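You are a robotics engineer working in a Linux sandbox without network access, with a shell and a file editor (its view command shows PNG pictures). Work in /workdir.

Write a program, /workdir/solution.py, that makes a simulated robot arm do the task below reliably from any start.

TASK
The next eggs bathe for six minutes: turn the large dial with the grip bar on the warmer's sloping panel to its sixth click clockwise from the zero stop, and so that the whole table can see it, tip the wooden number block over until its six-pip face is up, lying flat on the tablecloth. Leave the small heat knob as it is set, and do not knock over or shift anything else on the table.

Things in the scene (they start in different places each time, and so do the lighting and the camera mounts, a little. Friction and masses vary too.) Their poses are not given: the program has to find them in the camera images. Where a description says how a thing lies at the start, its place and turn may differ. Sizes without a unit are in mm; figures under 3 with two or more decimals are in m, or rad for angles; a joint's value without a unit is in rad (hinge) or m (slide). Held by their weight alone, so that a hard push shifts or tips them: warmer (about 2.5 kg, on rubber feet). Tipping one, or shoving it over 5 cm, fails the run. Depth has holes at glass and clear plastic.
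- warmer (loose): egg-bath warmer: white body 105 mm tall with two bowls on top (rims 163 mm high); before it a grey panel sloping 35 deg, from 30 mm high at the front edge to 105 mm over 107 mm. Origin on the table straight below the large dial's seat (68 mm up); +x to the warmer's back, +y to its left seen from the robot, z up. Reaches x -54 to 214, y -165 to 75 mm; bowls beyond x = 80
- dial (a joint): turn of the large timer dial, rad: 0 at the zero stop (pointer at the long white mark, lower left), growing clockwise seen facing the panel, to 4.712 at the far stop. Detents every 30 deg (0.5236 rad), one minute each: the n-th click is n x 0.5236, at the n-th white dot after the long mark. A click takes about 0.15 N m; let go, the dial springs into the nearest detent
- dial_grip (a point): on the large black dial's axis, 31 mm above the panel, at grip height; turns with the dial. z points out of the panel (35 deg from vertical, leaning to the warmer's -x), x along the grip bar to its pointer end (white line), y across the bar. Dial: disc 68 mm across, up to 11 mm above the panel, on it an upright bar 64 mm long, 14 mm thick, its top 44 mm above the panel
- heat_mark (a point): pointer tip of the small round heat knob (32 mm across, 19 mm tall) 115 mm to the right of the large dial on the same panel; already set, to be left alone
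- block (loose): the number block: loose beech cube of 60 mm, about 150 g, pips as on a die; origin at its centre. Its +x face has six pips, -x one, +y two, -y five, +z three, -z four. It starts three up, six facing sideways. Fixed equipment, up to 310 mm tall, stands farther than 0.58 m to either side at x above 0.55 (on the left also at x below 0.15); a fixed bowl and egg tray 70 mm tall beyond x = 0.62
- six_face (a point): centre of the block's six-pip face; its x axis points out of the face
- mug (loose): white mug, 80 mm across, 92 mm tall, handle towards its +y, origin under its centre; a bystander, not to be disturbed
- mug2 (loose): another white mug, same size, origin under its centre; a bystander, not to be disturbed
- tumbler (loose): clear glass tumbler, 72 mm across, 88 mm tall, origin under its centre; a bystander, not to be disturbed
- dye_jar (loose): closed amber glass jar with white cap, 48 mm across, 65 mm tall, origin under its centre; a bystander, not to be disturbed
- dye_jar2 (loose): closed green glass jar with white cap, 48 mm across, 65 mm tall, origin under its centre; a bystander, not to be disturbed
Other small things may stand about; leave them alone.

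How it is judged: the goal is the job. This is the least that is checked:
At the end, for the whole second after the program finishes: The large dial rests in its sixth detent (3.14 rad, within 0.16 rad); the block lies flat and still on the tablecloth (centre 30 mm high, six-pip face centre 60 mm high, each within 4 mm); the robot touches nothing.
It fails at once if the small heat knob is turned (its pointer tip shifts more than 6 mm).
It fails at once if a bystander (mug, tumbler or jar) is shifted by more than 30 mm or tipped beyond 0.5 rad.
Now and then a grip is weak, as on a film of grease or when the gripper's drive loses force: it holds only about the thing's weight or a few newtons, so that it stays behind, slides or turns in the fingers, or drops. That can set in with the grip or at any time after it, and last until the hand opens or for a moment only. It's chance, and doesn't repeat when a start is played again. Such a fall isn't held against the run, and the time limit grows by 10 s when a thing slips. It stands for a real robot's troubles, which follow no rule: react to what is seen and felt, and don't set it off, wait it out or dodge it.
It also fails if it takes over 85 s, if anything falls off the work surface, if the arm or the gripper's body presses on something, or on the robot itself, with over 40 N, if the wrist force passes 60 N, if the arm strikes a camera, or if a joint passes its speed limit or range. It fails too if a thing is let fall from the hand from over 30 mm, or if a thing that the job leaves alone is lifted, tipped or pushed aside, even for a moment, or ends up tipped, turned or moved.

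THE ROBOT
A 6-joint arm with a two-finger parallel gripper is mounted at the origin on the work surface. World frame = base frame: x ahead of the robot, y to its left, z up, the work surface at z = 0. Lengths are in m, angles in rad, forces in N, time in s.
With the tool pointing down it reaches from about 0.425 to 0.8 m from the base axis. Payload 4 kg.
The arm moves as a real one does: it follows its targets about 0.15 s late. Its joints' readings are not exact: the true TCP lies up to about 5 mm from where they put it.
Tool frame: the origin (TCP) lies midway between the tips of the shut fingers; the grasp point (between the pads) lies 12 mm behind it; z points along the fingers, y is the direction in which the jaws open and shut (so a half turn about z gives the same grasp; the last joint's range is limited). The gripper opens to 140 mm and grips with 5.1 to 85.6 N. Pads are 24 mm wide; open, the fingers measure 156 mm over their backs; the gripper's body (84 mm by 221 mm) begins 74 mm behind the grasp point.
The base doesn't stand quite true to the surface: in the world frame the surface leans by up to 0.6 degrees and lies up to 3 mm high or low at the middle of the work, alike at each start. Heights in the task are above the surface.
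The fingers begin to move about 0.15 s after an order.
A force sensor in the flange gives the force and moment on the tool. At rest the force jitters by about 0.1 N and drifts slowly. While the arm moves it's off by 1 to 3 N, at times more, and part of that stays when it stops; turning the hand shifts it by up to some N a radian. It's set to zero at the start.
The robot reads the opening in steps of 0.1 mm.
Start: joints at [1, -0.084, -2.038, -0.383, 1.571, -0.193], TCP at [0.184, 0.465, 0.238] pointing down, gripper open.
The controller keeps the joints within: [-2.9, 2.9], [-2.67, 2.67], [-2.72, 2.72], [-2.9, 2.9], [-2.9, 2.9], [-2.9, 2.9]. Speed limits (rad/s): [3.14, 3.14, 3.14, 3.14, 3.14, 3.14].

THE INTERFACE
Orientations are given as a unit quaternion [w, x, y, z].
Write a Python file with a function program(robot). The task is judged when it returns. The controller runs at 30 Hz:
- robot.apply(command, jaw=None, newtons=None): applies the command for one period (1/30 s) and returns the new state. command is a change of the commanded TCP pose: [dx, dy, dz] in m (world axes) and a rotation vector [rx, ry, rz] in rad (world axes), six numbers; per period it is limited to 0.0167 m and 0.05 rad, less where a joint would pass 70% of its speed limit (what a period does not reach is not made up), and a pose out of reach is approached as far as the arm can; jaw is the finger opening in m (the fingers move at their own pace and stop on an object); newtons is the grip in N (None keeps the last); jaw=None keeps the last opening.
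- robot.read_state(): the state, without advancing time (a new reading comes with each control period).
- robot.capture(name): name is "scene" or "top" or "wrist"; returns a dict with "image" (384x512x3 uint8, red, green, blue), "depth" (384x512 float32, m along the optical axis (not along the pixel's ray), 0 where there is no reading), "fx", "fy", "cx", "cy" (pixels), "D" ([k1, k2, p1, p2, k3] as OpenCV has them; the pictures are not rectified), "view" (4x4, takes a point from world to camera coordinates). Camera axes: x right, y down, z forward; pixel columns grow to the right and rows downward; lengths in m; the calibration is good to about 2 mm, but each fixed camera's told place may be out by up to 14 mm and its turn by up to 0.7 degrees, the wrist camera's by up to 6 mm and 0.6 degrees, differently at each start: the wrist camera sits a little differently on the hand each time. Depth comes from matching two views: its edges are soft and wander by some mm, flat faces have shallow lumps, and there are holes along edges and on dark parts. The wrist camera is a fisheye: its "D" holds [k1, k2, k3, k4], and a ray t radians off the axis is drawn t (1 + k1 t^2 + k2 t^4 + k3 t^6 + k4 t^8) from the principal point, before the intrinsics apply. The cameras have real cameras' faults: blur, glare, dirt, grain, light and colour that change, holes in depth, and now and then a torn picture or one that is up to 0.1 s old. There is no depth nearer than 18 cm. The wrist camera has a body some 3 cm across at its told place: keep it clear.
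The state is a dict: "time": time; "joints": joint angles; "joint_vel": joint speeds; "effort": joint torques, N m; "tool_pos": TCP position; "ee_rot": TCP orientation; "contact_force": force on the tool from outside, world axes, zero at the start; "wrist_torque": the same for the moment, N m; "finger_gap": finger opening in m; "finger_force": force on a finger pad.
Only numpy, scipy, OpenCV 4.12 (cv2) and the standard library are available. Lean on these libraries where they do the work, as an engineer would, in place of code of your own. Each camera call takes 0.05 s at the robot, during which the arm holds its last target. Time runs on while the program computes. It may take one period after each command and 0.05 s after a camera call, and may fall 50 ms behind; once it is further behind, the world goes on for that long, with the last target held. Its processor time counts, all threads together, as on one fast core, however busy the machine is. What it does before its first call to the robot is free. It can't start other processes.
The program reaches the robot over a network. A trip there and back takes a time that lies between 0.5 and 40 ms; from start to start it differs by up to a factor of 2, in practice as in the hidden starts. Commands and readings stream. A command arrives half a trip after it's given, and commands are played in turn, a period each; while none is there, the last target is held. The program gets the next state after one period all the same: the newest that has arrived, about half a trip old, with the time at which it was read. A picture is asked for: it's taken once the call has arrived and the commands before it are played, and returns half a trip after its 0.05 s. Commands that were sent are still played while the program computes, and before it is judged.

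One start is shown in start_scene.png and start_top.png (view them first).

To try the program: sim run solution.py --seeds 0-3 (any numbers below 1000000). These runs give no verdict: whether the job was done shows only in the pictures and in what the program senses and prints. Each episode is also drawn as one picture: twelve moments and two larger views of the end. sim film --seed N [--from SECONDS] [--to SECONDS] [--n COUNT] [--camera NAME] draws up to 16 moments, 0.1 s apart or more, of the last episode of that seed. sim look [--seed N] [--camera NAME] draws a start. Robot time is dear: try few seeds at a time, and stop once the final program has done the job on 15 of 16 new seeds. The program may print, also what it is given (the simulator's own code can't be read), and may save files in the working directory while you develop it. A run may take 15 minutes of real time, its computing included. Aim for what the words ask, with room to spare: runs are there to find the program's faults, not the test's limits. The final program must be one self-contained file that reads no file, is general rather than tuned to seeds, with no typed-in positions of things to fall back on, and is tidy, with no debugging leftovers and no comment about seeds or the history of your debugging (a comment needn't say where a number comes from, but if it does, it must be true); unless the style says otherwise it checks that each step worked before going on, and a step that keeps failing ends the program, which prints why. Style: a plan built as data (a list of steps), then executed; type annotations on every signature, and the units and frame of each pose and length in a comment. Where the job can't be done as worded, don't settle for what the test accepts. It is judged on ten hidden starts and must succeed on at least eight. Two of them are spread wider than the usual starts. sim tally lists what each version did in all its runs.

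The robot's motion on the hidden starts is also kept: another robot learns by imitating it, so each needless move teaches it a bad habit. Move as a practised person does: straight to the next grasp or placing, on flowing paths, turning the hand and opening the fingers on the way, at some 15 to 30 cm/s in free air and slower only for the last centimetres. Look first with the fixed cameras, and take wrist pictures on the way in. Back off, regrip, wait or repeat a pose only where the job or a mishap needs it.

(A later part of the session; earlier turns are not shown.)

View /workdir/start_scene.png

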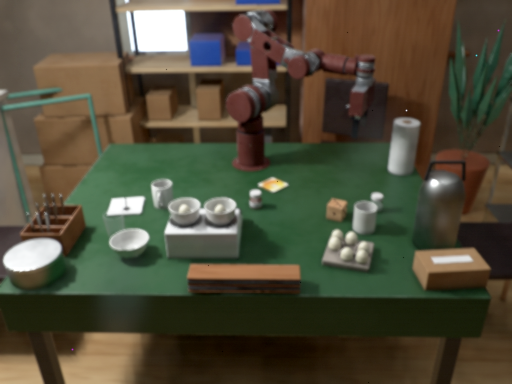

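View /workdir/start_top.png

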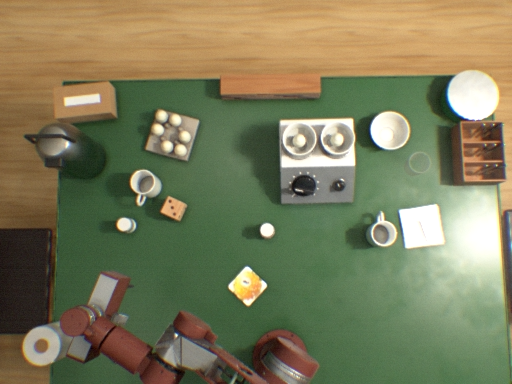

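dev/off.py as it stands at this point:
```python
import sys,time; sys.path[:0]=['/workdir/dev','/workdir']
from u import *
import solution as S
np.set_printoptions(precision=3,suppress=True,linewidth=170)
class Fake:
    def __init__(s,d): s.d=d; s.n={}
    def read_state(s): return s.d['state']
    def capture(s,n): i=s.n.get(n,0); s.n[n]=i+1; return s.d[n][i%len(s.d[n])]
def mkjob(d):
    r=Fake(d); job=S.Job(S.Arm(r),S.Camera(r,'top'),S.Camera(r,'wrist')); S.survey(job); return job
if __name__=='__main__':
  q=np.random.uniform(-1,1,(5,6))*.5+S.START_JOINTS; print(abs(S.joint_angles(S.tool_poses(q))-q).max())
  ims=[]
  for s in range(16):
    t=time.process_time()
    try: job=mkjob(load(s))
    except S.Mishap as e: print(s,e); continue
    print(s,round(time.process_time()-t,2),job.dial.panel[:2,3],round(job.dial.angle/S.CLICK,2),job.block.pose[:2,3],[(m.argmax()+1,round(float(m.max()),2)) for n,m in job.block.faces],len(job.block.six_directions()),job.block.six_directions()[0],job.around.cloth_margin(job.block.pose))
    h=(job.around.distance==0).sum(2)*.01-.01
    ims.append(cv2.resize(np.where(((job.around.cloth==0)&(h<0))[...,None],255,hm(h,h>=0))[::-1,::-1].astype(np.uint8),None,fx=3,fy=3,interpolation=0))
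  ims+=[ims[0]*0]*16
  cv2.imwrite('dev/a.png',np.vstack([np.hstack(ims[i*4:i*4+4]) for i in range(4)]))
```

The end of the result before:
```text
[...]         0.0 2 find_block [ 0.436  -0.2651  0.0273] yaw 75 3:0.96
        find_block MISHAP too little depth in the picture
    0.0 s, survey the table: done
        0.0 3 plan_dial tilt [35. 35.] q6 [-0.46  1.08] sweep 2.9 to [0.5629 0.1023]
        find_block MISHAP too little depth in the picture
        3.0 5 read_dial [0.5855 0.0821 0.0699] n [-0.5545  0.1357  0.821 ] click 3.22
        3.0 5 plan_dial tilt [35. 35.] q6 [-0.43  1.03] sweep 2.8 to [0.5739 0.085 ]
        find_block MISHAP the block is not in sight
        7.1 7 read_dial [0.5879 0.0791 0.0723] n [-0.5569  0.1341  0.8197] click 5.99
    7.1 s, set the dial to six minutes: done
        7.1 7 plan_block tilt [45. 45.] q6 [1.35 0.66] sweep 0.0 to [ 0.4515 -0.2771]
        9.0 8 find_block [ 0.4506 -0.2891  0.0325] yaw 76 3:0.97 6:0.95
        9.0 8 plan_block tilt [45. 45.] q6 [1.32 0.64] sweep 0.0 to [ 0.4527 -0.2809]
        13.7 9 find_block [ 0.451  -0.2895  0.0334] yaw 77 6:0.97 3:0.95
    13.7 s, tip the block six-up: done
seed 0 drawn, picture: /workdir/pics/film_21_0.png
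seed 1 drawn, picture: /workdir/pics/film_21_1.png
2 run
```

```bash
cd /workdir; cat > dev/lg.py <<'E'
from off import *
s=int(sys.argv[1]); t0,t1=float(sys.argv[2]),float(sys.argv[3]); k=int(sys.argv[4]) if len(sys.argv)>4 else 1
s0,log,caps=pickle.load(open(f'/workdir/data/run{s}.pkl','rb'))
for st,T,F,jaw in log[::k]:
    if t0<=st['time']<=t1: print(f"{st['time']:.2f}",T[:3,3]*1e3,((st['tool_pos']-T[:3,3])*1e3).round(1),'F',F.round(1),'tool',(F@T[:3,:3]).round(1),'M',(st['wrist_torque']@T[:3,:3]).round(2),round(st['finger_gap']*1e3,1),round(st['finger_force'],1),st['joints'][5].round(2))
E
cat > dev/pics.py <<'E'
from off import *
ims=[]
for a in sys.argv[1:]:
    s,*ks=map(int,a.split(':')); s0,log,caps=pickle.load(open(f'/workdir/data/run{s}.pkl','rb'))
    for k in ks or range(4,len(caps)):
        im=cv2.resize(caps[k][1]['image'][40:300,96:416,::-1],None,fx=2,fy=2,interpolation=cv2.INTER_CUBIC); cv2.putText(im,f'{s}:{k}',(5,510),0,.8,(0,255,255),2); ims.append(im)
ims+=[ims[0]*0]*(-len(ims)%3)
cv2.imwrite('/workdir/dev/a.png',np.vstack([np.hstack(ims[i:i+3]) for i in range(0,len(ims),3)]))
E
python3 dev/lg.py 0 2.6 4.8; python3 dev/pics.py 0:5 1:5:6:7:8:9
```

View /workdir/dev/a.png

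```bash
cd /workdir; python3 dev/lg.py 1 3.5 13.5 2
```

```text
2.60 [470.238  10.647 156.673] [-0.1 28.5  3.1] F [-0.  -0.8  0.6] tool [-0.8 -0.1 -0.6] M [ 0.2  -0.   -0.02] 64.0 0.0 -1.85
2.63 [469.607   2.356 155.66 ] [ 0.4 27.7  3. ] F [-0.6 -1.3 -0.2] tool [-1.2 -0.8  0.1] M [ 0.18 -0.03 -0.01] 64.0 0.0 -1.88
2.67 [468.924  -4.926 154.773] [ 0.8 26.   2.8] F [-0.1 -0.9  0. ] tool [-0.8 -0.3 -0. ] M [ 0.22 -0.02 -0.  ] 64.0 0.0 -1.9
2.70 [468.275 -10.879 154.051] [ 1.  23.5  2.5] F [-0.2 -0.7 -0.3] tool [-0.6 -0.4  0.3] M [ 0.24 -0.05 -0.01] 64.0 0.0 -1.93
2.73 [467.736 -15.334 153.511] [ 0.9 20.3  2. ] F [-0.4 -0.4 -1. ] tool [-0.3 -0.5  0.9] M [ 0.23 -0.1   0.02] 64.0 0.0 -1.95
2.77 [467.349 -18.315 153.151] [ 0.7 16.5  1.5] F [ 0.3 -0.8 -1.4] tool [-0.8  0.   1.4] M [ 0.26 -0.11 -0.01] 64.0 0.0 -1.97
2.80 [467.117 -20.034 152.944] [ 0.3 12.7  1. ] F [ 0.4 -0.3 -1.1] tool [-0.3  0.2  1.1] M [ 0.27 -0.13 -0.01] 64.0 0.0 -1.99
2.83 [467.007 -20.832 152.848] [-0.1  9.1  0.5] F [ 0.1 -1.7 -1. ] tool [-1.7 -0.3  1. ] M [ 0.28 -0.1  -0.  ] 64.0 0.0 -2.01
2.87 [466.971 -21.091 152.816] [-0.5  6.1  0.1] F [-0.4 -1.  -0. ] tool [-0.9 -0.6  0. ] M [ 0.28 -0.09 -0.  ] 64.0 0.0 -2.02
2.90 [466.965 -21.134 152.811] [-0.7  3.9 -0.1] F [-0.7 -1.6  0.1] tool [-1.5 -1.  -0.2] M [ 0.26 -0.04 -0.01] 64.0 0.0 -2.02
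2.93 [466.965 -21.134 152.811] [-0.7  2.6 -0.2] F [-0.2 -1.2  0.1] tool [-1.2 -0.5 -0.1] M [ 0.26 -0.03 -0.  ] 64.0 0.0 -2.03
2.97 [466.965 -21.134 152.811] [-0.6  1.7 -0.1] F [-0.2 -0.3 -0. ] tool [-0.2 -0.3  0. ] M [ 0.25 -0.   -0.01] 64.0 0.0 -2.03
3.00 [466.965 -21.134 152.811] [-0.5  1.3  0. ] F [-0.3  0.   0.5] tool [ 0.1 -0.3 -0.6] M [0.22 0.01 0.  ] 64.0 0.0 -2.03
3.08 [466.965 -21.134 152.811] [-0.3  0.8  0.1] F [-0.5 -0.5  0.2] tool [-0.4 -0.6 -0.2] M [0.22 0.04 0.01] 64.0 0.0 -2.04
3.17 [466.965 -21.134 152.811] [-0.2  0.7  0.1] F [-0.   0.3 -0.1] tool [0.3 0.  0.1] M [ 0.23  0.03 -0.  ] 64.0 0.0 -2.04
3.21 [466.981 -21.13  152.771] [-0.2  0.7  0.1] F [-0.2  0.2 -0.3] tool [ 0.2 -0.2  0.2] M [0.21 0.03 0.  ] 64.0 0.0 -2.04
3.24 [467.06  -21.114 152.581] [-0.2  0.7  0.3] F [-0.3  0.2 -0.2] tool [ 0.2 -0.2  0.2] M [0.23 0.04 0.  ] 64.0 0.0 -2.04
3.27 [467.257 -21.07  152.093] [-0.3  0.6  0.8] F [-0.3  0.2 -0. ] tool [ 0.2 -0.2 -0. ] M [0.24 0.04 0.  ] 64.0 0.0 -2.04
3.31 [467.62  -20.982 151.17 ] [-0.4  0.5  1.7] F [-0.2  0.2  0.1] tool [ 0.3 -0.1 -0.1] M [ 0.24  0.04 -0.02] 63.1 0.0 -2.04
3.34 [468.156 -20.831 149.731] [-0.4  0.3  3. ] F [-0.1 -0.1 -0. ] tool [-0.1 -0.2  0. ] M [ 0.24  0.03 -0.01] 59.2 0.0 -2.04
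3.38 [468.819 -20.596 147.788] [-0.5  0.   4.6] F [-0.4 -0.2  0.3] tool [-0.1 -0.4 -0.4] M [0.25 0.03 0.  ] 53.5 0.0 -2.05
3.41 [469.513 -20.26  145.449] [-0.5 -0.3  6.1] F [-0.7 -0.5  0.6] tool [-0.3 -0.7 -0.6] M [ 0.25  0.04 -0.02] 46.9 0.0 -2.05
3.44 [470.122 -19.813 142.89 ] [-0.3 -0.6  7.4] F [-1.  -0.3  1. ] tool [-0.1 -0.9 -1.2] M [ 0.26  0.02 -0.  ] 42.4 0.0 -2.06
3.48 [470.545 -19.257 140.308] [-0.1 -1.   8.2] F [-0.5 -0.2  1.3] tool [-0.1 -0.3 -1.4] M [ 0.28  0.04 -0.01] 40.2 0.0 -2.07
3.51 [470.72  -18.605 137.868] [ 0.4 -1.3  8.5] F [-0.3  0.   0.8] tool [ 0.1 -0.1 -0.8] M [ 0.27  0.04 -0.  ] 39.1 0.0 -2.08
3.54 [470.628 -17.872 135.673] [ 0.8 -1.6  8.3] F [0.2 0.1 0.2] tool [ 0.   0.3 -0.1] M [ 0.29  0.03 -0.02] 38.5 0.0 -2.1
3.58 [470.274 -17.067 133.758] [ 1.4 -1.9  7.6] F [ 0.1 -0.5 -0.5] tool [-0.5 -0.1  0.5] M [ 0.31  0.05 -0.01] 38.2 0.0 -2.11
3.61 [469.665 -16.192 132.129] [ 1.9 -2.2  6.8] F [-0.2 -0.6  0.1] tool [-0.5 -0.3 -0.2] M [ 0.33  0.06 -0.01] 38.1 0.0 -2.13
3.64 [468.817 -15.251 130.788] [ 2.6 -2.4  5.8] F [-0.5 -0.  -1.2] tool [ 0.2 -0.8  1.1] M [ 0.36  0.08 -0.01] 38.1 0.0 -2.14
3.67 [467.779 -14.267 129.711] [ 3.2 -2.6  4.9] F [-0.9 -0.5 -1. ] tool [-0.  -1.2  0.8] M [ 0.38  0.1  -0.02] 38.1 0.0 -2.16
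3.71 [466.656 -13.288 128.828] [ 3.8 -2.8  4.1] F [-1.  -0.4  0. ] tool [-0.  -1.  -0.3] M [ 0.4   0.11 -0.01] 38.1 0.0 -2.17
3.74 [465.58  -12.378 128.04 ] [ 4.1 -2.8  3.4] F [-0.4 -0.8  0. ] tool [-0.6 -0.7 -0.1] M [ 0.42  0.13 -0.01] 38.1 0.0 -2.19
3.77 [464.676 -11.598 127.239] [ 4.3 -2.7  3.1] F [-0.7 -0.5 -0.1] tool [-0.2 -0.8 -0.1] M [ 0.46  0.15 -0.02] 37.9 0.0 -2.21
3.81 [464.03  -10.989 126.329] [ 4.1 -2.4  3. ] F [-0.3 -0.6  0.6] tool [-0.5 -0.4 -0.6] M [ 0.48  0.17 -0.01] 37.9 0.0 -2.22
3.84 [463.663 -10.564 125.255] [ 3.8 -2.1  3.2] F [-0.3 -0.4 -0.2] tool [-0.2 -0.5  0.1] M [ 0.51  0.2  -0.03] 37.9 0.0 -2.23
3.88 [463.55  -10.305 124.004] [ 3.3 -1.7  3.6] F [-0.4  0.1  0.6] tool [ 0.1 -0.1 -0.7] M [ 0.5   0.22 -0.01] 37.9 0.0 -2.24
3.91 [463.64  -10.179 122.607] [ 2.9 -1.3  4.1] F [-0.3  0.3  0.5] tool [ 0.3  0.  -0.6] M [ 0.53  0.22 -0.03] 37.9 0.0 -2.25
3.94 [463.878 -10.139 121.12 ] [ 2.4 -0.9  4.5] F [-0.2  0.2  0.1] tool [ 0.3 -0.1 -0.2] M [ 0.56  0.22 -0.01] 37.9 0.0 -2.26
3.98 [464.212 -10.143 119.604] [ 2.1 -0.7  4.9] F [-1.   0.5 -0.1] tool [ 0.8 -0.7 -0.2] M [ 0.56  0.23 -0.01] 37.9 0.0 -2.27
4.01 [464.609 -10.162 118.096] [ 1.8 -0.5  5.2] F [-0.6 -0.2  0.5] tool [ 0.  -0.4 -0.7] M [ 0.56  0.24 -0.02] 37.9 0.0 -2.27
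4.04 [465.053 -10.185 116.595] [ 1.6 -0.4  5.4] F [-0.4  0.6  0.5] tool [ 0.6  0.1 -0.6] M [ 0.59  0.25 -0.01] 37.9 0.0 -2.27
4.08 [465.541 -10.21  115.085] [ 1.5 -0.4  5.5] F [-0.3 -0.   0.9] tool [-0.  0. -1.] M [ 0.62  0.25 -0.01] 37.9 0.0 -2.27
4.11 [466.072 -10.236 113.564] [ 1.4 -0.4  5.6] F [-0.  -0.3  1. ] tool [-0.5  0.2 -0.9] M [ 0.61  0.26 -0.02] 37.9 0.0 -2.28
4.14 [466.652 -10.265 112.036] [ 1.3 -0.4  5.7] F [ 0.1 -0.3  0.7] tool [-0.4  0.2 -0.6] M [ 0.63  0.25 -0.02] 37.9 0.0 -2.28
4.17 [467.289 -10.298 110.506] [ 1.2 -0.4  5.7] F [-0.3 -0.9  0.2] tool [-0.8 -0.5 -0.3] M [ 0.65  0.27 -0.03] 37.9 0.0 -2.28
4.21 [467.981 -10.332 108.971] [ 1.2 -0.4  5.8] F [-0.3 -0.5  0.6] tool [-0.5 -0.2 -0.6] M [ 0.64  0.28 -0.01] 37.9 0.0 -2.28
4.24 [468.735 -10.369 107.416] [ 1.  -0.4  5.8] F [ 0.3 -0.2  0.7] tool [-0.5  0.4 -0.5] M [ 0.63  0.25 -0.02] 37.9 0.0 -2.28
4.28 [469.573 -10.412 105.823] [ 0.6 -0.4  5.7] F [ 0.3 -0.7  1.2] tool [-1.   0.5 -1. ] M [ 0.7   0.29 -0.03] 37.9 0.0 -2.28
4.31 [470.513 -10.465 104.184] [ 0.3 -0.5  5.9] F [-0.2 -0.3  0.8] tool [-0.4  0.1 -0.8] M [1.35 0.59 0.02] 37.9 6.1 -2.28
4.34 [471.558 -10.524 102.49 ] [ 0.1 -0.7  7.4] F [-6.3  0.9  7.5] tool [ 1.5 -1.3 -9.6] M [2.71 1.46 0.17] 38.1 14.0 -2.28
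4.38 [472.667 -10.579 100.748] [ 0.3 -0.7  9. ] F [-20.5   2.5  21.4] tool [  4.8  -5.4 -28.8] M [2.36 1.12 0.12] 38.1 16.5 -2.28
4.41 [472.796 -11.101 105.278] [ 1.7 -0.4  4.1] F [-21.9   4.   28.9] tool [  5.4  -3.4 -35.9] M [1.06 0.68 0.01] 38.1 20.0 -2.28
4.44 [471.597 -11.219 109.893] [ 3.6 -0.5 -0.7] F [-20.9   5.2  39.1] tool [  4.3   1.2 -44.4] M [0.83 0.67 0.02] 37.9 22.5 -2.28
4.47 [471.612 -11.223 109.96 ] [ 3.7 -0.3 -0.7] F [-22.1   4.8  44.1] tool [  3.3   2.1 -49.4] M [1.11 0.41 0.02] 37.9 18.3 -2.28
4.51 [473.602 -11.509 109.56 ] [1.9 0.1 0.1] F [-18.1   3.8  35.6] tool [  2.3   2.2 -40. ] M [1.65 0.84 0.06] 37.9 14.8 -2.28
4.54 [475.16  -11.673 109.162] [0.5 0.2 0.9] F [-16.2   2.9  26.8] tool [  2.5   0.2 -31.3] M [2.23 1.39 0.13] 38.1 13.6 -2.28
4.58 [475.176 -11.678 109.229] [1.1 0.3 1.2] F [-18.    3.6  22.3] tool [  4.8  -2.9 -28.3] M [1.63 1.06 0.08] 38.9 11.3 -2.28
4.61 [475.394 -11.566 109.639] [2.2 0.9 1.6] F [-14.5   3.6  18.8] tool [  4.3  -1.7 -23.6] M [0.47 1.15 0.06] 42.8 10.3 -2.28
4.64 [475.61  -11.454 110.051] [3.1 1.4 1.7] F [-10.6   5.6  21.5] tool [  4.    3.4 -24. ] M [-0.41  0.51 -0.04] 48.6 7.1 -2.28
4.67 [475.625 -11.459 110.119] [ 2.8  0.5 -0.5] F [-2.1  3.3 15.8] tool [  0.2   6.6 -14.9] M [ 0.79  0.12 -0.02] 55.2 0.0 -2.28
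4.71 [477.219 -10.722 110.928] [ 0.1 -1.2 -3.7] F [ 1.6 -2.6  0.3] tool [-3.   0.2  0.6] M [ 1.03  0.38 -0.01] 59.6 0.0 -2.28
```

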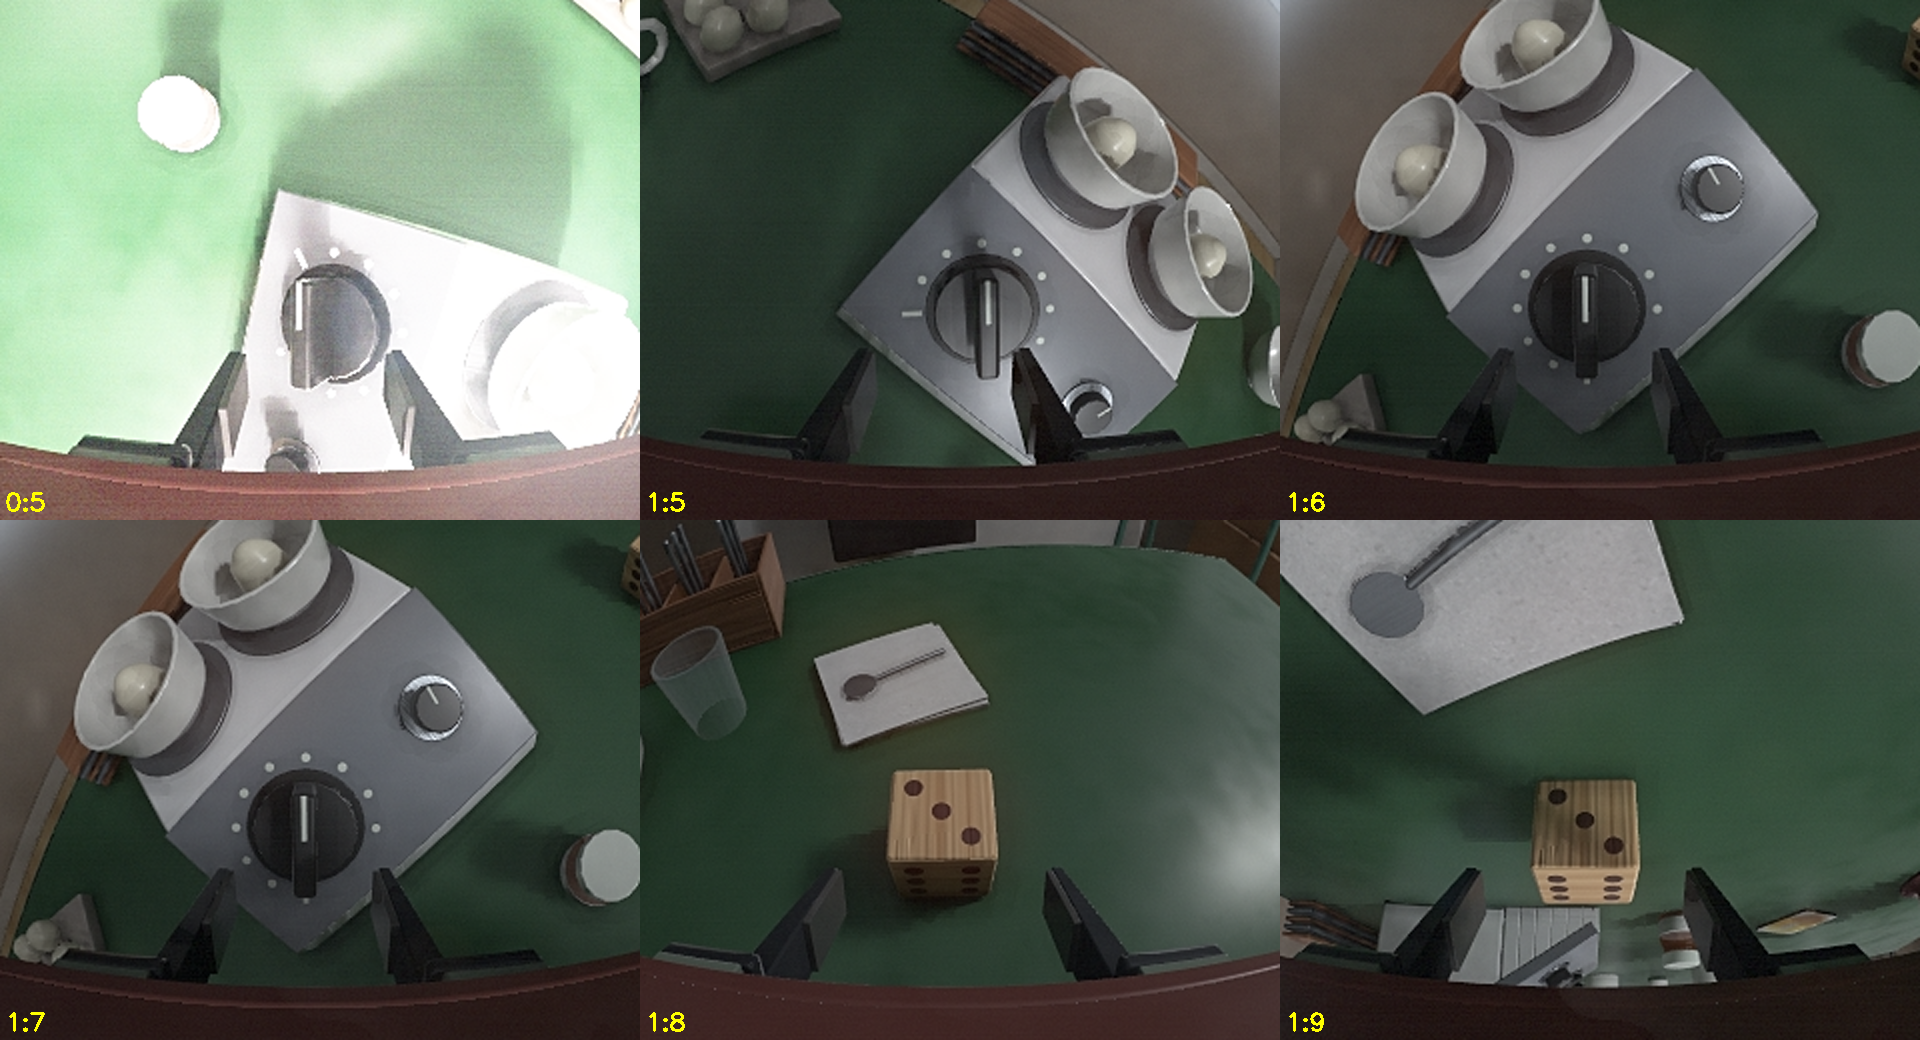

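```text
3.53 [553.178  90.955 117.249] [-7.8  5.2  7.5] F [-0.4 -0.1 -0.5] tool [-0.6 -0.2  0.2] M [ 0.44 -0.57 -0.02] 38.1 0.0 -0.42
3.60 [557.296  89.204 111.836] [-6.9  3.4  7.6] F [-0.6 -0.7 -0.9] tool [-1.2  0.1  0.5] M [ 0.41 -0.57 -0.01] 38.1 0.0 -0.42
3.67 [561.058  88.161 106.369] [-6.3  1.9  7.6] F [ 0.4 -0.7 -0.8] tool [-0.4  0.5  0.9] M [ 0.41 -0.56 -0.01] 37.9 0.0 -0.42
3.73 [564.752  87.256 100.892] [-6.   1.2  7.6] F [-0.1 -0.8 -0.7] tool [-0.8  0.4  0.7] M [ 0.43 -0.57 -0.02] 37.9 0.0 -0.42
3.80 [568.316  86.379  95.589] [-5.7  0.9  7.4] F [ 0.   0.3 -0.4] tool [-0.  -0.4  0.3] M [ 0.44 -0.57 -0.03] 37.9 0.0 -0.42
3.87 [571.236  85.649  91.192] [-5.1  0.7  6.3] F [-0.1 -0.2 -0.4] tool [-0.3  0.   0.3] M [ 0.43 -0.57 -0.01] 37.9 0.0 -0.42
3.93 [573.039  85.192  88.446] [-4.   0.3  4.2] F [-0.5 -0.3 -0.2] tool [-0.6  0.  -0.1] M [ 0.43 -0.57 -0.02] 37.9 0.0 -0.42
4.00 [573.75   85.011  87.357] [-2.6  0.   2. ] F [ 0.1 -0.3 -1.3] tool [-0.7 -0.2  1.1] M [ 0.43 -0.58 -0.03] 37.9 0.0 -0.42
4.07 [573.863  84.982  87.182] [-1.4 -0.1  0.6] F [-0.  -0.  -0.6] tool [-0.3 -0.2  0.5] M [ 0.44 -0.58 -0.01] 37.9 0.0 -0.42
4.13 [573.863  84.982  87.182] [-0.7  0.   0.1] F [-0.1 -0.1 -0.6] tool [-0.4 -0.1  0.4] M [ 0.43 -0.57 -0.01] 37.9 0.0 -0.43
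4.20 [573.863  84.982  87.182] [-0.3  0.1  0.2] F [-0.2 -0.2 -0.2] tool [-0.3  0.   0.1] M [ 0.48 -0.57 -0.03] 37.1 0.0 -0.43
4.27 [573.863  84.982  87.182] [-0.1  0.1  0.3] F [-0.  -0.6 -0. ] tool [-0.3  0.5  0.1] M [ 0.44 -0.58 -0.02] 27.4 0.0 -0.43
4.33 [573.863  84.982  87.182] [ 1.1 -4.3  2.1] F [ 7.  -7.7 -0.4] tool [1.8 8.9 5.3] M [-1.27 -0.86 -0.33] 14.6 25.9 -0.43
4.40 [574.123  84.243  87.48 ] [ 0.5 -3.5  1.5] F [ 0.8 -8.4  3.4] tool [-1.6  8.9 -1.2] M [-1.73 -1.14 -0.07] 14.0 24.8 -0.43
4.47 [574.435  83.343  87.84 ] [ 0.3 -2.7  1.2] F [-1.3 -7.3  3.1] tool [-2.8  7.2 -2.3] M [-0.94 -1.29 -0.06] 14.0 24.8 -0.43
4.53 [574.645  82.699  88.088] [ 0.1 -2.   0.9] F [-3.4 -6.5  4.6] tool [-3.2  6.4 -4.7] M [-0.63 -1.5  -0.1 ] 14.0 24.8 -0.42
4.60 [574.794  82.165  88.276] [-0.  -1.5  0.8] F [-5.8 -5.   4.8] tool [-4.2  4.7 -6.5] M [-0.51 -1.67 -0.19] 14.0 24.8 -0.4
4.67 [574.883  81.745  88.406] [-0.1 -1.1  0.6] F [-5.8 -4.1  4.8] tool [-3.5  4.1 -6.6] M [-0.38 -1.73 -0.26] 14.0 24.8 -0.36
4.73 [574.932  81.398  88.496] [-0.1 -0.6  0.5] F [-6.9 -4.2  4.3] tool [-4.4  4.2 -6.8] M [-0.31 -1.6  -0.31] 13.9 25.0 -0.3
4.80 [574.953  81.112  88.558] [-0.2 -0.3  0.4] F [-5.5 -3.   4.7] tool [-2.5  3.6 -6.5] M [-0.24 -1.68 -0.03] 13.9 25.0 -0.23
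4.87 [574.954  80.851  88.602] [-0.2  0.   0.4] F [-7.1 -2.2  5.1] tool [-3.2  3.  -7.8] M [-0.28 -1.68 -0.03] 13.9 25.0 -0.15
4.93 [574.941  80.648  88.627] [-0.2  0.3  0.3] F [-6.9 -1.7  4.7] tool [-3.1  2.7 -7.5] M [-0.28 -1.65 -0.05] 13.9 25.0 -0.08
5.00 [574.916  80.457  88.641] [-0.1  0.6  0.3] F [-6.4 -2.6  4.8] tool [-2.3  3.8 -7.1] M [-0.33 -1.55 -0.18] 13.9 25.0 0.0
5.07 [574.858  80.167  88.65 ] [-0.1  0.9  0.3] F [-6.  -1.7  5.2] tool [-1.6  3.  -7.4] M [-0.34 -1.48 -0.2 ] 13.9 25.0 0.08
5.13 [574.806  79.972  88.647] [-0.   1.2  0.3] F [-4.9 -0.5  4.8] tool [-1.   1.7 -6.6] M [-0.35 -1.41  0.05] 13.9 25.0 0.16
5.20 [574.797  79.945  88.645] [-0.   1.3  0.3] F [-5.3 -1.3  5.5] tool [-0.5  2.6 -7.3] M [-0.34 -1.32 -0.21] 13.9 25.0 0.24
5.27 [574.749  79.829  88.632] [0.1 1.5 0.3] F [-4.2  0.4  4.7] tool [-0.6  0.8 -6.3] M [-0.25 -1.21 -0.01] 13.9 25.0 0.32
5.33 [574.748  79.827  88.632] [0.1 1.6 0.3] F [-4.3 -1.2  5.5] tool [ 0.6  2.1 -6.7] M [-0.28 -1.14  0.01] 13.9 25.0 0.4
5.40 [574.717  79.774  88.62 ] [0.1 1.7 0.3] F [-3.6 -0.9  4.9] tool [ 0.7  1.5 -5.9] M [-0.3  -1.07 -0.12] 13.9 25.0 0.48
5.47 [574.708  79.761  88.616] [0.2 1.8 0.3] F [-2.3 -1.2  3.8] tool [ 1.3  1.3 -4.2] M [-0.28 -0.98 -0.16] 13.9 25.0 0.56
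5.53 [574.708  79.761  88.616] [0.2 1.9 0.4] F [-1.9 -1.5  4.5] tool [ 2.1  0.9 -4.5] M [-0.24 -0.89 -0.21] 13.9 25.0 0.64
5.60 [574.708  79.761  88.616] [0.3 2.  0.4] F [-0.3 -0.6  4.9] tool [ 2.6 -1.  -4.1] M [-0.27 -0.9   0.15] 13.9 25.1 0.72
5.67 [574.708  79.761  88.616] [0.3 2.1 0.4] F [ 0.5 -0.6  4.2] tool [ 2.5 -1.4 -3.1] M [-0.05 -0.73  0.06] 13.9 25.0 0.8
5.73 [574.709  79.762  88.616] [0.3 2.1 0.4] F [-0.5 -1.6  3.4] tool [ 2.5 -0.  -2.8] M [-0.04 -0.75  0.03] 13.9 25.0 0.87
5.80 [574.709  79.762  88.616] [0.4 2.2 0.4] F [ 1.  -1.6  3.1] tool [ 3.  -1.  -1.8] M [ 0.06 -0.73  0.06] 13.9 25.0 0.93
5.87 [574.709  79.762  88.616] [0.4 2.2 0.5] F [ 1.6 -1.6  3.1] tool [ 3.2 -1.6 -1.4] M [ 0.13 -0.69  0.07] 13.9 25.0 0.97
5.93 [574.721  79.771  88.623] [0.4 2.2 0.5] F [ 1.7 -1.2  2.5] tool [ 2.7 -1.6 -0.9] M [ 0.19 -0.68  0.08] 13.9 25.0 1.0
6.00 [574.734  79.781  88.63 ] [0.4 2.2 0.5] F [ 1.6 -1.4  2.3] tool [ 2.7 -1.3 -0.8] M [ 0.21 -0.73  0.1 ] 13.9 25.0 1.01
6.07 [574.734  79.781  88.63 ] [0.4 2.2 0.5] F [ 1.9 -1.4  2.5] tool [ 2.9 -1.6 -0.8] M [ 0.27 -0.89  0.07] 13.9 25.0 1.02
6.13 [574.734  79.781  88.63 ] [0.4 2.2 0.5] F [ 2.6 -0.2  1.9] tool [ 2.  -2.6 -0.1] M [ 0.51 -1.    0.06] 13.9 25.0 1.02
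6.20 [574.734  79.781  88.63 ] [-0.1  0.2  0.1] F [ 1.3 -0.2  1.6] tool [ 1.4 -1.5 -0.6] M [-0.6  -0.52  0.07] 18.8 0.0 1.02
6.27 [574.734  79.781  88.63 ] [-0.1 -1.  -0.2] F [ 0.5 -5.5  0.4] tool [4.9 2.5 0.7] M [-0.62 -0.44  0.08] 31.1 0.0 1.02
6.33 [574.504  79.872  88.967] [ 0.  -0.6 -0.5] F [-0.1  0.1  0.1] tool [-0.  -0.  -0.2] M [-0.55 -0.56  0.09] 45.2 0.0 1.02
6.40 [573.08   80.441  91.067] [ 1.2 -1.6 -2.3] F [-0.2 -0.5 -0.5] tool [0.1 0.6 0.4] M [-0.59 -0.47  0.08] 58.4 0.0 1.02
6.47 [569.491  81.866  96.353] [ 3.5 -2.6 -6.2] F [ 0.8 -0.  -0.4] tool [ 0.2 -0.4  0.8] M [-0.59 -0.5   0.07] 62.6 0.0 1.02
6.53 [563.674  84.121 104.785] [  6.4  -3.6 -10.7] F [ 1.1 -1.1 -1.5] tool [0.7 0.4 2. ] M [-0.59 -0.5   0.08] 63.7 0.0 1.03
6.60 [556.559  86.8   114.915] [  8.9  -4.3 -13.9] F [ 0.4 -0.1 -1.1] tool [-0.2  0.2  1.1] M [-0.56 -0.5   0.07] 64.0 0.0 1.03
6.67 [549.265  89.494 125.23 ] [ 10.4  -4.5 -15.1] F [ 0.8 -0.7 -0.6] tool [0.7 0.  1. ] M [-0.59 -0.51  0.07] 64.0 0.0 1.04
6.73 [542.7    91.849 134.347] [ 10.5  -4.2 -14.2] F [-1.1 -1.9  0.2] tool [ 1.2  1.8 -0.5] M [-0.59 -0.51  0.08] 64.0 0.0 1.04
6.80 [537.995  93.478 140.711] [  9.   -3.2 -10.9] F [-0.2 -0.3  0.5] tool [ 0.4  0.1 -0.5] M [-0.58 -0.52  0.08] 64.0 0.0 1.05
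6.87 [535.678  94.266 143.808] [ 6.2 -1.9 -6.2] F [-0.6  0.6 -0.9] tool [-1.1  0.5  0.3] M [-0.57 -0.5   0.07] 64.0 0.0 1.05
6.93 [535.08   94.471 144.612] [ 3.4 -0.9 -2.1] F [-0.4  0.   0.3] tool [-0.   0.1 -0.4] M [-0.58 -0.49  0.08] 64.0 0.0 1.05
7.00 [535.048  94.482 144.655] [ 1.7 -0.3 -0.1] F [-0.5  0.3  1.3] tool [ 0.1 -0.4 -1.3] M [-0.58 -0.52  0.07] 64.0 0.0 1.06
7.12 [535.048  94.482 144.655] [ 0.4 -0.2 -0.1] F [ 0.5 -0.1  0.1] tool [ 0.3 -0.3  0.2] M [-0.58 -0.51  0.08] 64.0 0.0 1.06
7.23 [535.064  94.379 144.65 ] [ 0.  -0.  -0.5] F [ 0.1 -0.3 -0.1] tool [0.3 0.2 0.2] M [-0.59 -0.51  0.07] 64.0 0.0 1.06
7.30 [535.332  92.633 144.553] [-0.3  1.6 -0.4] F [ 0.3 -0.3 -0. ] tool [ 0.3 -0.   0.2] M [-0.58 -0.53  0.08] 64.0 0.0 1.06
7.37 [536.235  86.362 144.215] [-1.3  6.7 -0.5] F [-0.2  0.2  0.2] tool [-0.1 -0.1 -0.3] M [-0.57 -0.57  0.06] 68.9 0.0 1.06
7.43 [537.703  74.097 143.63 ] [-2.6 14.  -0.9] F [-0.4  0.8  0.1] tool [-0.8 -0.2 -0.5] M [-0.58 -0.6   0.04] 81.2 0.0 1.07
7.50 [539.083  57.247 142.972] [-3.  21.3 -1. ] F [0.1 0.6 0.9] tool [-0.1 -0.7 -0.8] M [-0.56 -0.6   0.04] 91.4 0.0 1.08
7.57 [539.801  38.705 142.335] [-2.4 26.1 -0.9] F [-0.4  0.8 -0.5] tool [-1.   0.1 -0. ] M [-0.54 -0.54  0.04] 94.1 0.0 1.1
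7.63 [539.729  20.049 141.625] [-1.2 28.2 -0.6] F [-0.1  0.7 -0.4] tool [-0.8 -0.1  0.1] M [-0.51 -0.51  0.02] 94.8 0.0 1.12
7.70 [538.881   1.422 140.707] [ 0.1 29.1 -0.1] F [ 0.  -1.4  0.2] tool [1.3 0.4 0.3] M [-0.47 -0.5   0.04] 94.9 0.0 1.14
7.77 [537.282 -17.134 139.462] [ 1.3 29.5  0.4] F [-0.2 -0.3  1.7] tool [ 1.  -0.1 -1.4] M [-0.43 -0.51  0.05] 94.9 0.0 1.16
7.83 [534.959 -35.576 137.787] [ 2.4 29.5  1.1] F [-0.6  0.   2. ] tool [ 0.8  0.1 -1.9] M [-0.43 -0.53  0.05] 95.1 0.0 1.18
7.90 [531.942 -53.86  135.598] [ 3.5 29.4  1.8] F [-0.2  0.7 -0.2] tool [-0.8  0.1 -0.3] M [-0.38 -0.53  0.05] 95.1 0.0 1.21
7.97 [528.267 -71.942 132.836] [ 4.5 29.2  2.6] F [ 0.6 -0.4  1.2] tool [ 1.  -0.7 -0.7] M [-0.35 -0.55  0.04] 95.1 0.0 1.23
8.03 [523.971 -89.781 129.469] [ 5.4 28.9  3.5] F [-0.2  1.1  0.9] tool [-0.5 -0.1 -1.3] M [-0.32 -0.57  0.05] 95.1 0.0 1.25
8.10 [ 519.094 -107.342  125.492] [ 6.3 28.5  4.4] F [-0.8  2.3  0.2] tool [-1.9  0.5 -1.5] M [-0.28 -0.6   0.06] 95.1 0.0 1.28
8.17 [ 513.673 -124.598  120.929] [ 7.2 28.1  5.4] F [1.4 0.6 0.1] tool [-0.5 -1.4 -0.3] M [-0.29 -0.65  0.07] 95.1 0.0 1.3
8.23 [ 507.747 -141.536  115.826] [ 8.3 27.6  7. ] F [ 0.7  1.9 -0.4] tool [-1.9 -0.7 -0.7] M [-0.22 -0.63  0.08] 95.1 0.0 1.33
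8.30 [ 501.347 -158.153  110.251] [ 9.  27.1  7.7] F [0.  0.3 0.4] tool [ 0.  -0.1 -0.5] M [-0.21 -0.67  0.08] 95.1 0.0 1.35
8.37 [ 494.499 -174.458  104.292] [ 9.7 26.7  8.3] F [-0.1 -0.1  0.4] tool [ 0.3  0.  -0.2] M [-0.19 -0.71  0.07] 95.1 0.0 1.37
8.43 [ 487.221 -190.473   98.051] [10.4 26.2  8.8] F [1.5 0.  0.9] tool [ 0.4 -1.5 -0.8] M [-0.14 -0.72  0.08] 95.1 0.0 1.4
8.50 [ 479.557 -206.16    91.674] [11.  25.8  9.1] F [ 0.9  0.2 -0.5] tool [-0.6 -0.9  0.2] M [-0.13 -0.77  0.1 ] 95.1 0.0 1.42
8.57 [ 472.105 -220.44    85.75 ] [11.  24.3  8.7] F [-0.3  0.3 -0. ] tool [-0.1  0.4 -0.1] M [-0.12 -0.79  0.09] 95.1 0.0 1.44
8.63 [ 466.249 -231.075   81.312] [ 9.4 20.4  6.9] F [-0.2  1.2 -1. ] tool [-1.5  0.5 -0. ] M [-0.09 -0.8   0.1 ] 95.1 0.0 1.47
8.70 [ 462.981 -236.814   78.917] [ 6.2 14.5  4.1] F [-0.4 -0.5 -1.1] tool [-0.4  0.2  1.2] M [-0.09 -0.81  0.12] 95.1 0.0 1.48
8.77 [ 461.931 -238.633   78.16 ] [2.7 8.4 1.4] F [ 0.9 -1.3 -1.5] tool [-0.3 -1.2  1.8] M [-0.08 -0.83  0.14] 95.1 0.0 1.5
8.83 [ 461.824 -238.817   78.083] [0.9 4.2 0.2] F [ 0.2 -1.1 -0.9] tool [ 0.  -0.5  1.4] M [-0.05 -0.84  0.15] 95.1 0.0 1.5
8.90 [ 461.824 -238.817   78.083] [0.4 2.2 0.1] F [-0.1 -0.6 -0. ] tool [ 0.4 -0.   0.4] M [-0.04 -0.85  0.15] 95.1 0.0 1.51
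8.97 [ 461.824 -238.817   78.083] [0.3 1.4 0.2] F [-0.   0.  -0.4] tool [-0.3  0.   0.3] M [-0.04 -0.88  0.14] 95.1 0.0 1.51
9.09 [ 461.822 -238.858   78.051] [0.3 1.  0.3] F [ 0.3  0.1 -0.3] tool [-0.3 -0.3  0. ] M [-0.05 -0.88  0.16] 95.1 0.0 1.51
9.16 [ 461.78  -239.553   77.505] [0.3 1.5 0.7] F [0.1 0.3 0. ] tool [-0.2  0.  -0.2] M [-0.05 -0.87  0.16] 95.1 0.0 1.51
9.22 [ 461.589 -242.042   75.546] [0.4 3.3 2.1] F [0.4 0.4 0.3] tool [-0.1 -0.3 -0.6] M [-0.06 -0.9   0.15] 95.1 0.0 1.51
9.29 [ 461.043 -246.872   71.725] [1.2 6.  5. ] F [0.3 1.  0.6] tool [-0.4 -0.  -1.1] M [-0.06 -0.87  0.14] 95.1 0.0 1.5
9.36 [ 459.937 -253.381   66.519] [2.2 8.4 7.6] F [0.1 0.8 1.1] tool [ 0.1  0.1 -1.3] M [-0.04 -0.87  0.15] 95.1 0.0 1.49
9.43 [ 458.383 -260.138   60.949] [2.8 9.7 8.6] F [-0.1  0.4 -0. ] tool [-0.3  0.2 -0.2] M [-0.04 -0.88  0.15] 95.1 0.0 1.47
9.49 [ 456.75  -266.193   55.643] [2.8 9.6 8.5] F [ 0.1  0.7 -0.2] tool [-0.7  0.1 -0.3] M [-0.05 -0.87  0.16] 95.1 0.0 1.44
9.56 [ 455.304 -271.445   50.66 ] [2.5 8.8 7.8] F [-0.4  0.  -0.2] tool [-0.1  0.4  0.2] M [-0.05 -0.87  0.15] 95.1 0.0 1.42
9.62 [ 454.074 -276.18    45.885] [2.1 8.  7.2] F [-0.1  0.3  0.5] tool [ 0.2  0.1 -0.6] M [-0.06 -0.85  0.14] 95.1 0.0 1.41
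9.69 [ 452.923 -280.761   41.171] [1.9 7.4 7. ] F [ 0.1 -0.7  0.1] tool [ 0.5 -0.3  0.4] M [-0.06 -0.86  0.14] 95.1 0.0 1.39
9.76 [ 451.777 -285.334   36.459] [1.9 7.2 7. ] F [ 0.4 -0.5  0. ] tool [ 0.3 -0.5  0.3] M [-0.06 -0.88  0.14] 95.1 0.0 1.38
9.82 [ 450.644 -289.791   31.859] [1.9 7.  7. ] F [-0.  -0.8  1. ] tool [ 1.2 -0.2 -0.1] M [-0.04 -0.87  0.15] 95.1 0.0 1.36
9.89 [ 449.638 -293.573   27.934] [1.7 6.3 6.3] F [ 0.4 -0.4  0.2] tool [ 0.3 -0.5  0. ] M [-0.03 -0.86  0.15] 95.1 0.0 1.35
9.96 [ 448.948 -296.045   25.35 ] [1.2 4.8 4.6] F [-0.1 -0.2 -0.2] tool [0.  0.1 0.4] M [-0.05 -0.88  0.16] 95.1 0.0 1.34
10.03 [ 448.639 -297.122   24.22 ] [0.4 3.  2.4] F [-0.1 -0.4 -0.9] tool [-0.4 -0.   0.9] M [-0.06 -0.88  0.13] 95.1 0.0 1.33
10.09 [ 448.573 -297.346   23.985] [-0.   1.5  0.8] F [ 0.4 -0.2 -0. ] tool [ 0.  -0.5  0.1] M [-0.05 -0.87  0.14] 95.1 0.0 1.32
10.16 [ 448.571 -297.353   23.977] [-0.   0.7  0.3] F [ 0.2 -0.2  0.3] tool [ 0.3 -0.3 -0.1] M [-0.05 -0.87  0.15] 95.1 0.0 1.32
10.22 [ 448.571 -297.353   23.977] [0.2 0.4 0.4] F [0.4 0.2 0.3] tool [ 0.  -0.4 -0.4] M [-0.05 -0.87  0.13] 95.1 0.0 1.32
10.29 [ 448.571 -297.353   23.977] [0.3 0.3 0.5] F [ 0.5 -0.   0.2] tool [ 0.1 -0.5 -0.2] M [-0.04 -0.87  0.15] 90.2 0.0 1.32
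10.36 [ 448.571 -297.353   23.977] [0.3 0.3 0.5] F [ 0.3 -0.1  0.3] tool [ 0.2 -0.4 -0.2] M [-0.05 -0.87  0.16] 77.8 0.0 1.32
10.43 [ 448.571 -297.353   23.977] [0.3 0.3 0.4] F [ 0.3 -0.1  0. ] tool [ 0.  -0.3 -0. ] M [-0.03 -0.88  0.15] 63.6 0.0 1.32
10.49 [ 448.571 -297.353   23.977] [0.2 0.3 0.4] F [0.2 0.5 1. ] tool [ 0.3 -0.1 -1.1] M [-0.14 -0.84  0.1 ] 59.9 20.0 1.32
10.56 [ 448.575 -297.355   24.192] [0.2 0.3 0.2] F [0.1 0.5 1. ] tool [ 0.4  0.1 -1.1] M [-0.15 -0.83  0.1 ] 59.9 20.0 1.32
10.62 [ 448.6   -297.366   25.513] [ 0.2  0.2 -1.1] F [0.3 0.5 0.9] tool [ 0.2 -0.2 -1. ] M [-0.09 -0.82  0.11] 59.9 20.0 1.32
10.69 [ 448.675 -297.395   28.597] [-0.   0.5 -4.1] F [ 0.6 -0.1 -0.3] tool [-0.2 -0.6  0.2] M [-0.03 -1.08  0.14] 59.9 20.0 1.32
10.76 [ 448.809 -297.43    32.753] [-0.6  1.1 -7.1] F [ 0.2 -0.1 -2.4] tool [-1.6 -0.2  1.8] M [-0.07 -1.16  0.15] 59.9 20.0 1.32
10.82 [ 448.944 -297.345   36.56 ] [-0.6  1.4 -8. ] F [-0.1  1.1 -2.3] tool [-2.3  0.3  1.1] M [-0.04 -1.12  0.14] 59.9 20.0 1.31
10.89 [ 449.07  -296.911   39.398] [-0.3  1.2 -7.5] F [-0.   1.2 -1.7] tool [-1.9  0.3  0.6] M [-0.04 -1.09  0.15] 59.9 20.0 1.3
10.96 [ 449.214 -296.13    41.731] [-0.2  0.5 -6.5] F [ 0.5  0.5 -2. ] tool [-1.6 -0.4  1.3] M [-0.01 -1.    0.15] 59.9 20.0 1.29
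11.03 [ 449.376 -295.238   43.869] [-0.1 -0.5 -5.4] F [ 0.6 -0.2 -1.3] tool [-0.6 -0.6  1.2] M [-0.02 -0.88  0.15] 59.9 20.0 1.27
11.09 [ 449.548 -294.309   45.799] [-0.2 -1.2 -4.5] F [-1.   0.1 -0.8] tool [-0.2  1.   0.7] M [ 0.01 -0.77  0.17] 59.9 20.0 1.25
11.16 [ 449.731 -293.344   47.476] [-0.4 -1.6 -3.8] F [ 0.3  0.1 -1.6] tool [-0.7 -0.3  1.5] M [-0.01 -0.66  0.15] 59.9 20.0 1.23
11.22 [ 449.923 -292.351   48.857] [-0.6 -1.9 -3.3] F [-0.4  0.3 -0.6] tool [-0.3  0.4  0.5] M [ 0.03 -0.53  0.14] 59.9 20.0 1.2
11.29 [ 450.124 -291.342   49.894] [-1.4 -1.6 -3.2] F [ 0.7  0.1 -0.5] tool [-0.4 -0.7  0.4] M [-0.   -0.44  0.14] 59.9 20.0 1.18
11.36 [ 450.334 -290.328   50.539] [-1.8 -1.4 -3. ] F [-0.1  1.1 -1.4] tool [-1.2  0.3  1.3] M [ 0.   -0.33  0.14] 59.9 20.0 1.15
11.43 [ 450.551 -289.317   50.769] [-1.9 -1.4 -2.4] F [ 0.7 -0.5 -1.8] tool [ 0.3 -0.8  1.8] M [ 0.   -0.19  0.12] 59.9 20.0 1.12
11.49 [ 450.772 -288.314   50.588] [-2.1 -1.3 -1.9] F [ 0.5 -0.4 -1.1] tool [ 0.3 -0.6  1.1] M [ 0.01 -0.07  0.11] 59.9 20.0 1.09
11.56 [ 450.998 -287.326   50.014] [-2.3 -1.1 -1.5] F [ 0.3 -1.  -1.6] tool [ 1.1 -0.5  1.4] M [0.02 0.08 0.13] 59.9 20.0 1.05
11.62 [ 451.226 -286.363   49.066] [-2.5 -1.  -1. ] F [-0.8 -0.1 -1. ] tool [0.5 0.7 0.9] M [0.01 0.19 0.11] 59.9 20.0 1.02
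11.69 [ 451.456 -285.432   47.755] [-2.6 -0.8 -0.6] F [-0.2 -1.1 -0.9] tool [ 1.3 -0.   0.5] M [0.02 0.3  0.11] 59.9 20.0 0.98
11.76 [ 451.685 -284.539   46.103] [-2.8 -0.6  0. ] F [ 0.  -1.1 -0.9] tool [ 1.3 -0.3  0.4] M [-0.02  0.44  0.11] 59.9 20.0 0.94
11.82 [ 451.912 -283.69    44.16 ] [-2.5 -0.8  1. ] F [ 0.6 -0.  -0.4] tool [ 0.1 -0.6  0.4] M [0.01 0.55 0.11] 59.9 20.0 0.9
11.89 [ 452.133 -282.898   42.024] [-2.6 -0.7  1.4] F [-0.4 -0.2  0.3] tool [ 0.1  0.4 -0.4] M [0.01 0.68 0.1 ] 59.9 20.0 0.86
11.96 [ 452.343 -282.18    39.819] [-2.8 -0.4  1.4] F [ 0.4 -0.4  0.1] tool [ 0.1 -0.5 -0.3] M [0.01 0.81 0.1 ] 59.9 20.0 0.82
12.03 [ 452.518 -281.585   37.69 ] [-2.8 -0.3  1.3] F [ 0.8 -1.3 -1. ] tool [ 1.4 -1.1  0.1] M [0.   0.92 0.1 ] 59.9 20.0 0.77
12.09 [ 452.634 -281.182   35.471] [-3.  -0.4  1.3] F [ 0.4 -0.3 -0.9] tool [ 0.7 -0.5  0.5] M [-0.    1.04  0.09] 59.9 20.0 0.73
12.16 [ 452.691 -280.98    32.856] [-3.2 -0.5  1.6] F [ 0.6 -0.6 -1.8] tool [ 1.6 -0.8  0.9] M [-0.    1.14  0.08] 59.9 20.0 0.69
12.22 [ 452.707 -280.916   30.112] [-3.3 -0.4  1.8] F [-0.6 -0.3 -0.8] tool [0.9 0.5 0.2] M [-0.03  1.19  0.1 ] 59.9 20.0 0.67
12.29 [ 452.706 -280.907   27.791] [-3.2  0.   1.6] F [-0.2 -0.1 -1.2] tool [0.9 0.1 0.7] M [-0.06  1.22  0.09] 59.9 20.0 0.66
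12.36 [ 452.707 -280.907   26.055] [-2.6  0.7  1.3] F [ 0.3 -0.8 -1.5] tool [ 1.6 -0.5  0.6] M [-0.03  1.2   0.09] 59.9 20.0 0.65
12.43 [ 452.709 -280.911   24.655] [-1.8  1.   1.4] F [ 0.3 -0.5 -1.3] tool [ 1.2 -0.4  0.7] M [-0.03  1.18  0.11] 59.9 20.0 0.65
12.49 [ 452.71  -280.912   23.322] [-0.4  0.7  2.4] F [-0.2  1.2  3.9] tool [-3.6  0.5 -2. ] M [-0.22  0.24  0.06] 59.9 20.0 0.64
12.56 [ 452.493 -280.534   24.247] [ 0.9 -0.4  1.5] F [-2.2  1.2 11.1] tool [-8.3  2.4 -7.4] M [-0.57 -0.77  0.34] 59.9 20.0 0.65
12.62 [ 452.274 -280.152   25.836] [ 1.2 -0.9 -0.1] F [-0.3  1.1  9.8] tool [-7.6  0.5 -6.3] M [0.04 0.17 0.23] 59.9 20.0 0.65
12.69 [ 452.274 -280.152   25.836] [ 0.6 -0.6 -0.1] F [ 0.8 -0.3  3.5] tool [-2.4 -0.8 -2.6] M [0.06 0.7  0.12] 59.9 20.0 0.64
12.76 [ 452.274 -280.152   25.836] [-0.2 -0.3 -0.4] F [-0.1 -0.7  1.1] tool [-0.3 -0.1 -1.3] M [-0.02  0.93  0.12] 64.8 0.0 0.64
12.82 [ 452.274 -280.152   25.836] [-0.5  0.2 -0.6] F [-0.4 -0.   0.3] tool [-0.1  0.4 -0.3] M [-0.05  0.99  0.08] 77.1 0.0 0.64
12.89 [ 452.208 -280.449   26.121] [-0.4  0.5 -0.8] F [-0.   0.   0.3] tool [-0.2  0.  -0.2] M [-0.01  0.95  0.1 ] 89.6 0.0 0.64
12.96 [ 451.805 -282.299   27.888] [-0.2  2.6 -2.4] F [ 0.4 -0.4  0.5] tool [-0.1 -0.5 -0.6] M [-0.02  0.98  0.1 ] 93.7 0.0 0.64
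13.03 [ 450.782 -286.951   32.343] [ 0.4  7.1 -5.8] F [ 0.6  0.  -0.2] tool [ 0.  -0.6  0.3] M [-0.02  0.96  0.09] 94.6 0.0 0.64
13.09 [ 449.09  -294.362   39.533] [ 1.3 11.2 -9.6] F [ 0.1  1.3 -1. ] tool [-0.2  0.2  1.7] M [-0.04  0.95  0.1 ] 94.9 0.0 0.64
13.16 [ 446.978 -303.257   48.281] [  2.3  13.5 -12.3] F [ 0.6  1.4 -0.3] tool [-0.8 -0.2  1.3] M [-0.02  0.97  0.09] 94.9 0.0 0.63
13.22 [ 444.774 -312.43    57.335] [  3.   14.5 -13.6] F [-0.1  0.6 -0.2] tool [-0.3  0.2  0.5] M [-0.02  0.94  0.1 ] 95.1 0.0 0.62
13.29 [ 442.584 -321.52    66.312] [  3.4  14.6 -14.1] F [ 0.9  0.8 -0.8] tool [-0.1 -0.7  1.3] M [-0.03  0.95  0.1 ] 95.1 0.0 0.61
13.36 [ 440.565 -329.665   74.429] [  3.4  13.6 -13.4] F [ 0.7  0.4 -0.7] tool [ 0.  -0.6  0.9] M [-0.02  0.97  0.1 ] 95.1 0.0 0.6
13.43 [ 439.066 -335.467   80.292] [  3.   10.7 -11. ] F [-0.4  0.3 -0.5] tool [0.2 0.4 0.5] M [-0.02  0.97  0.11] 95.1 0.0 0.6
13.49 [ 438.302 -338.365   83.241] [ 2.2  6.5 -7.1] F [-0.1 -1.5  0.8] tool [ 0.5 -0.3 -1.6] M [-0.02  0.97  0.1 ] 95.1 0.0 0.59
```

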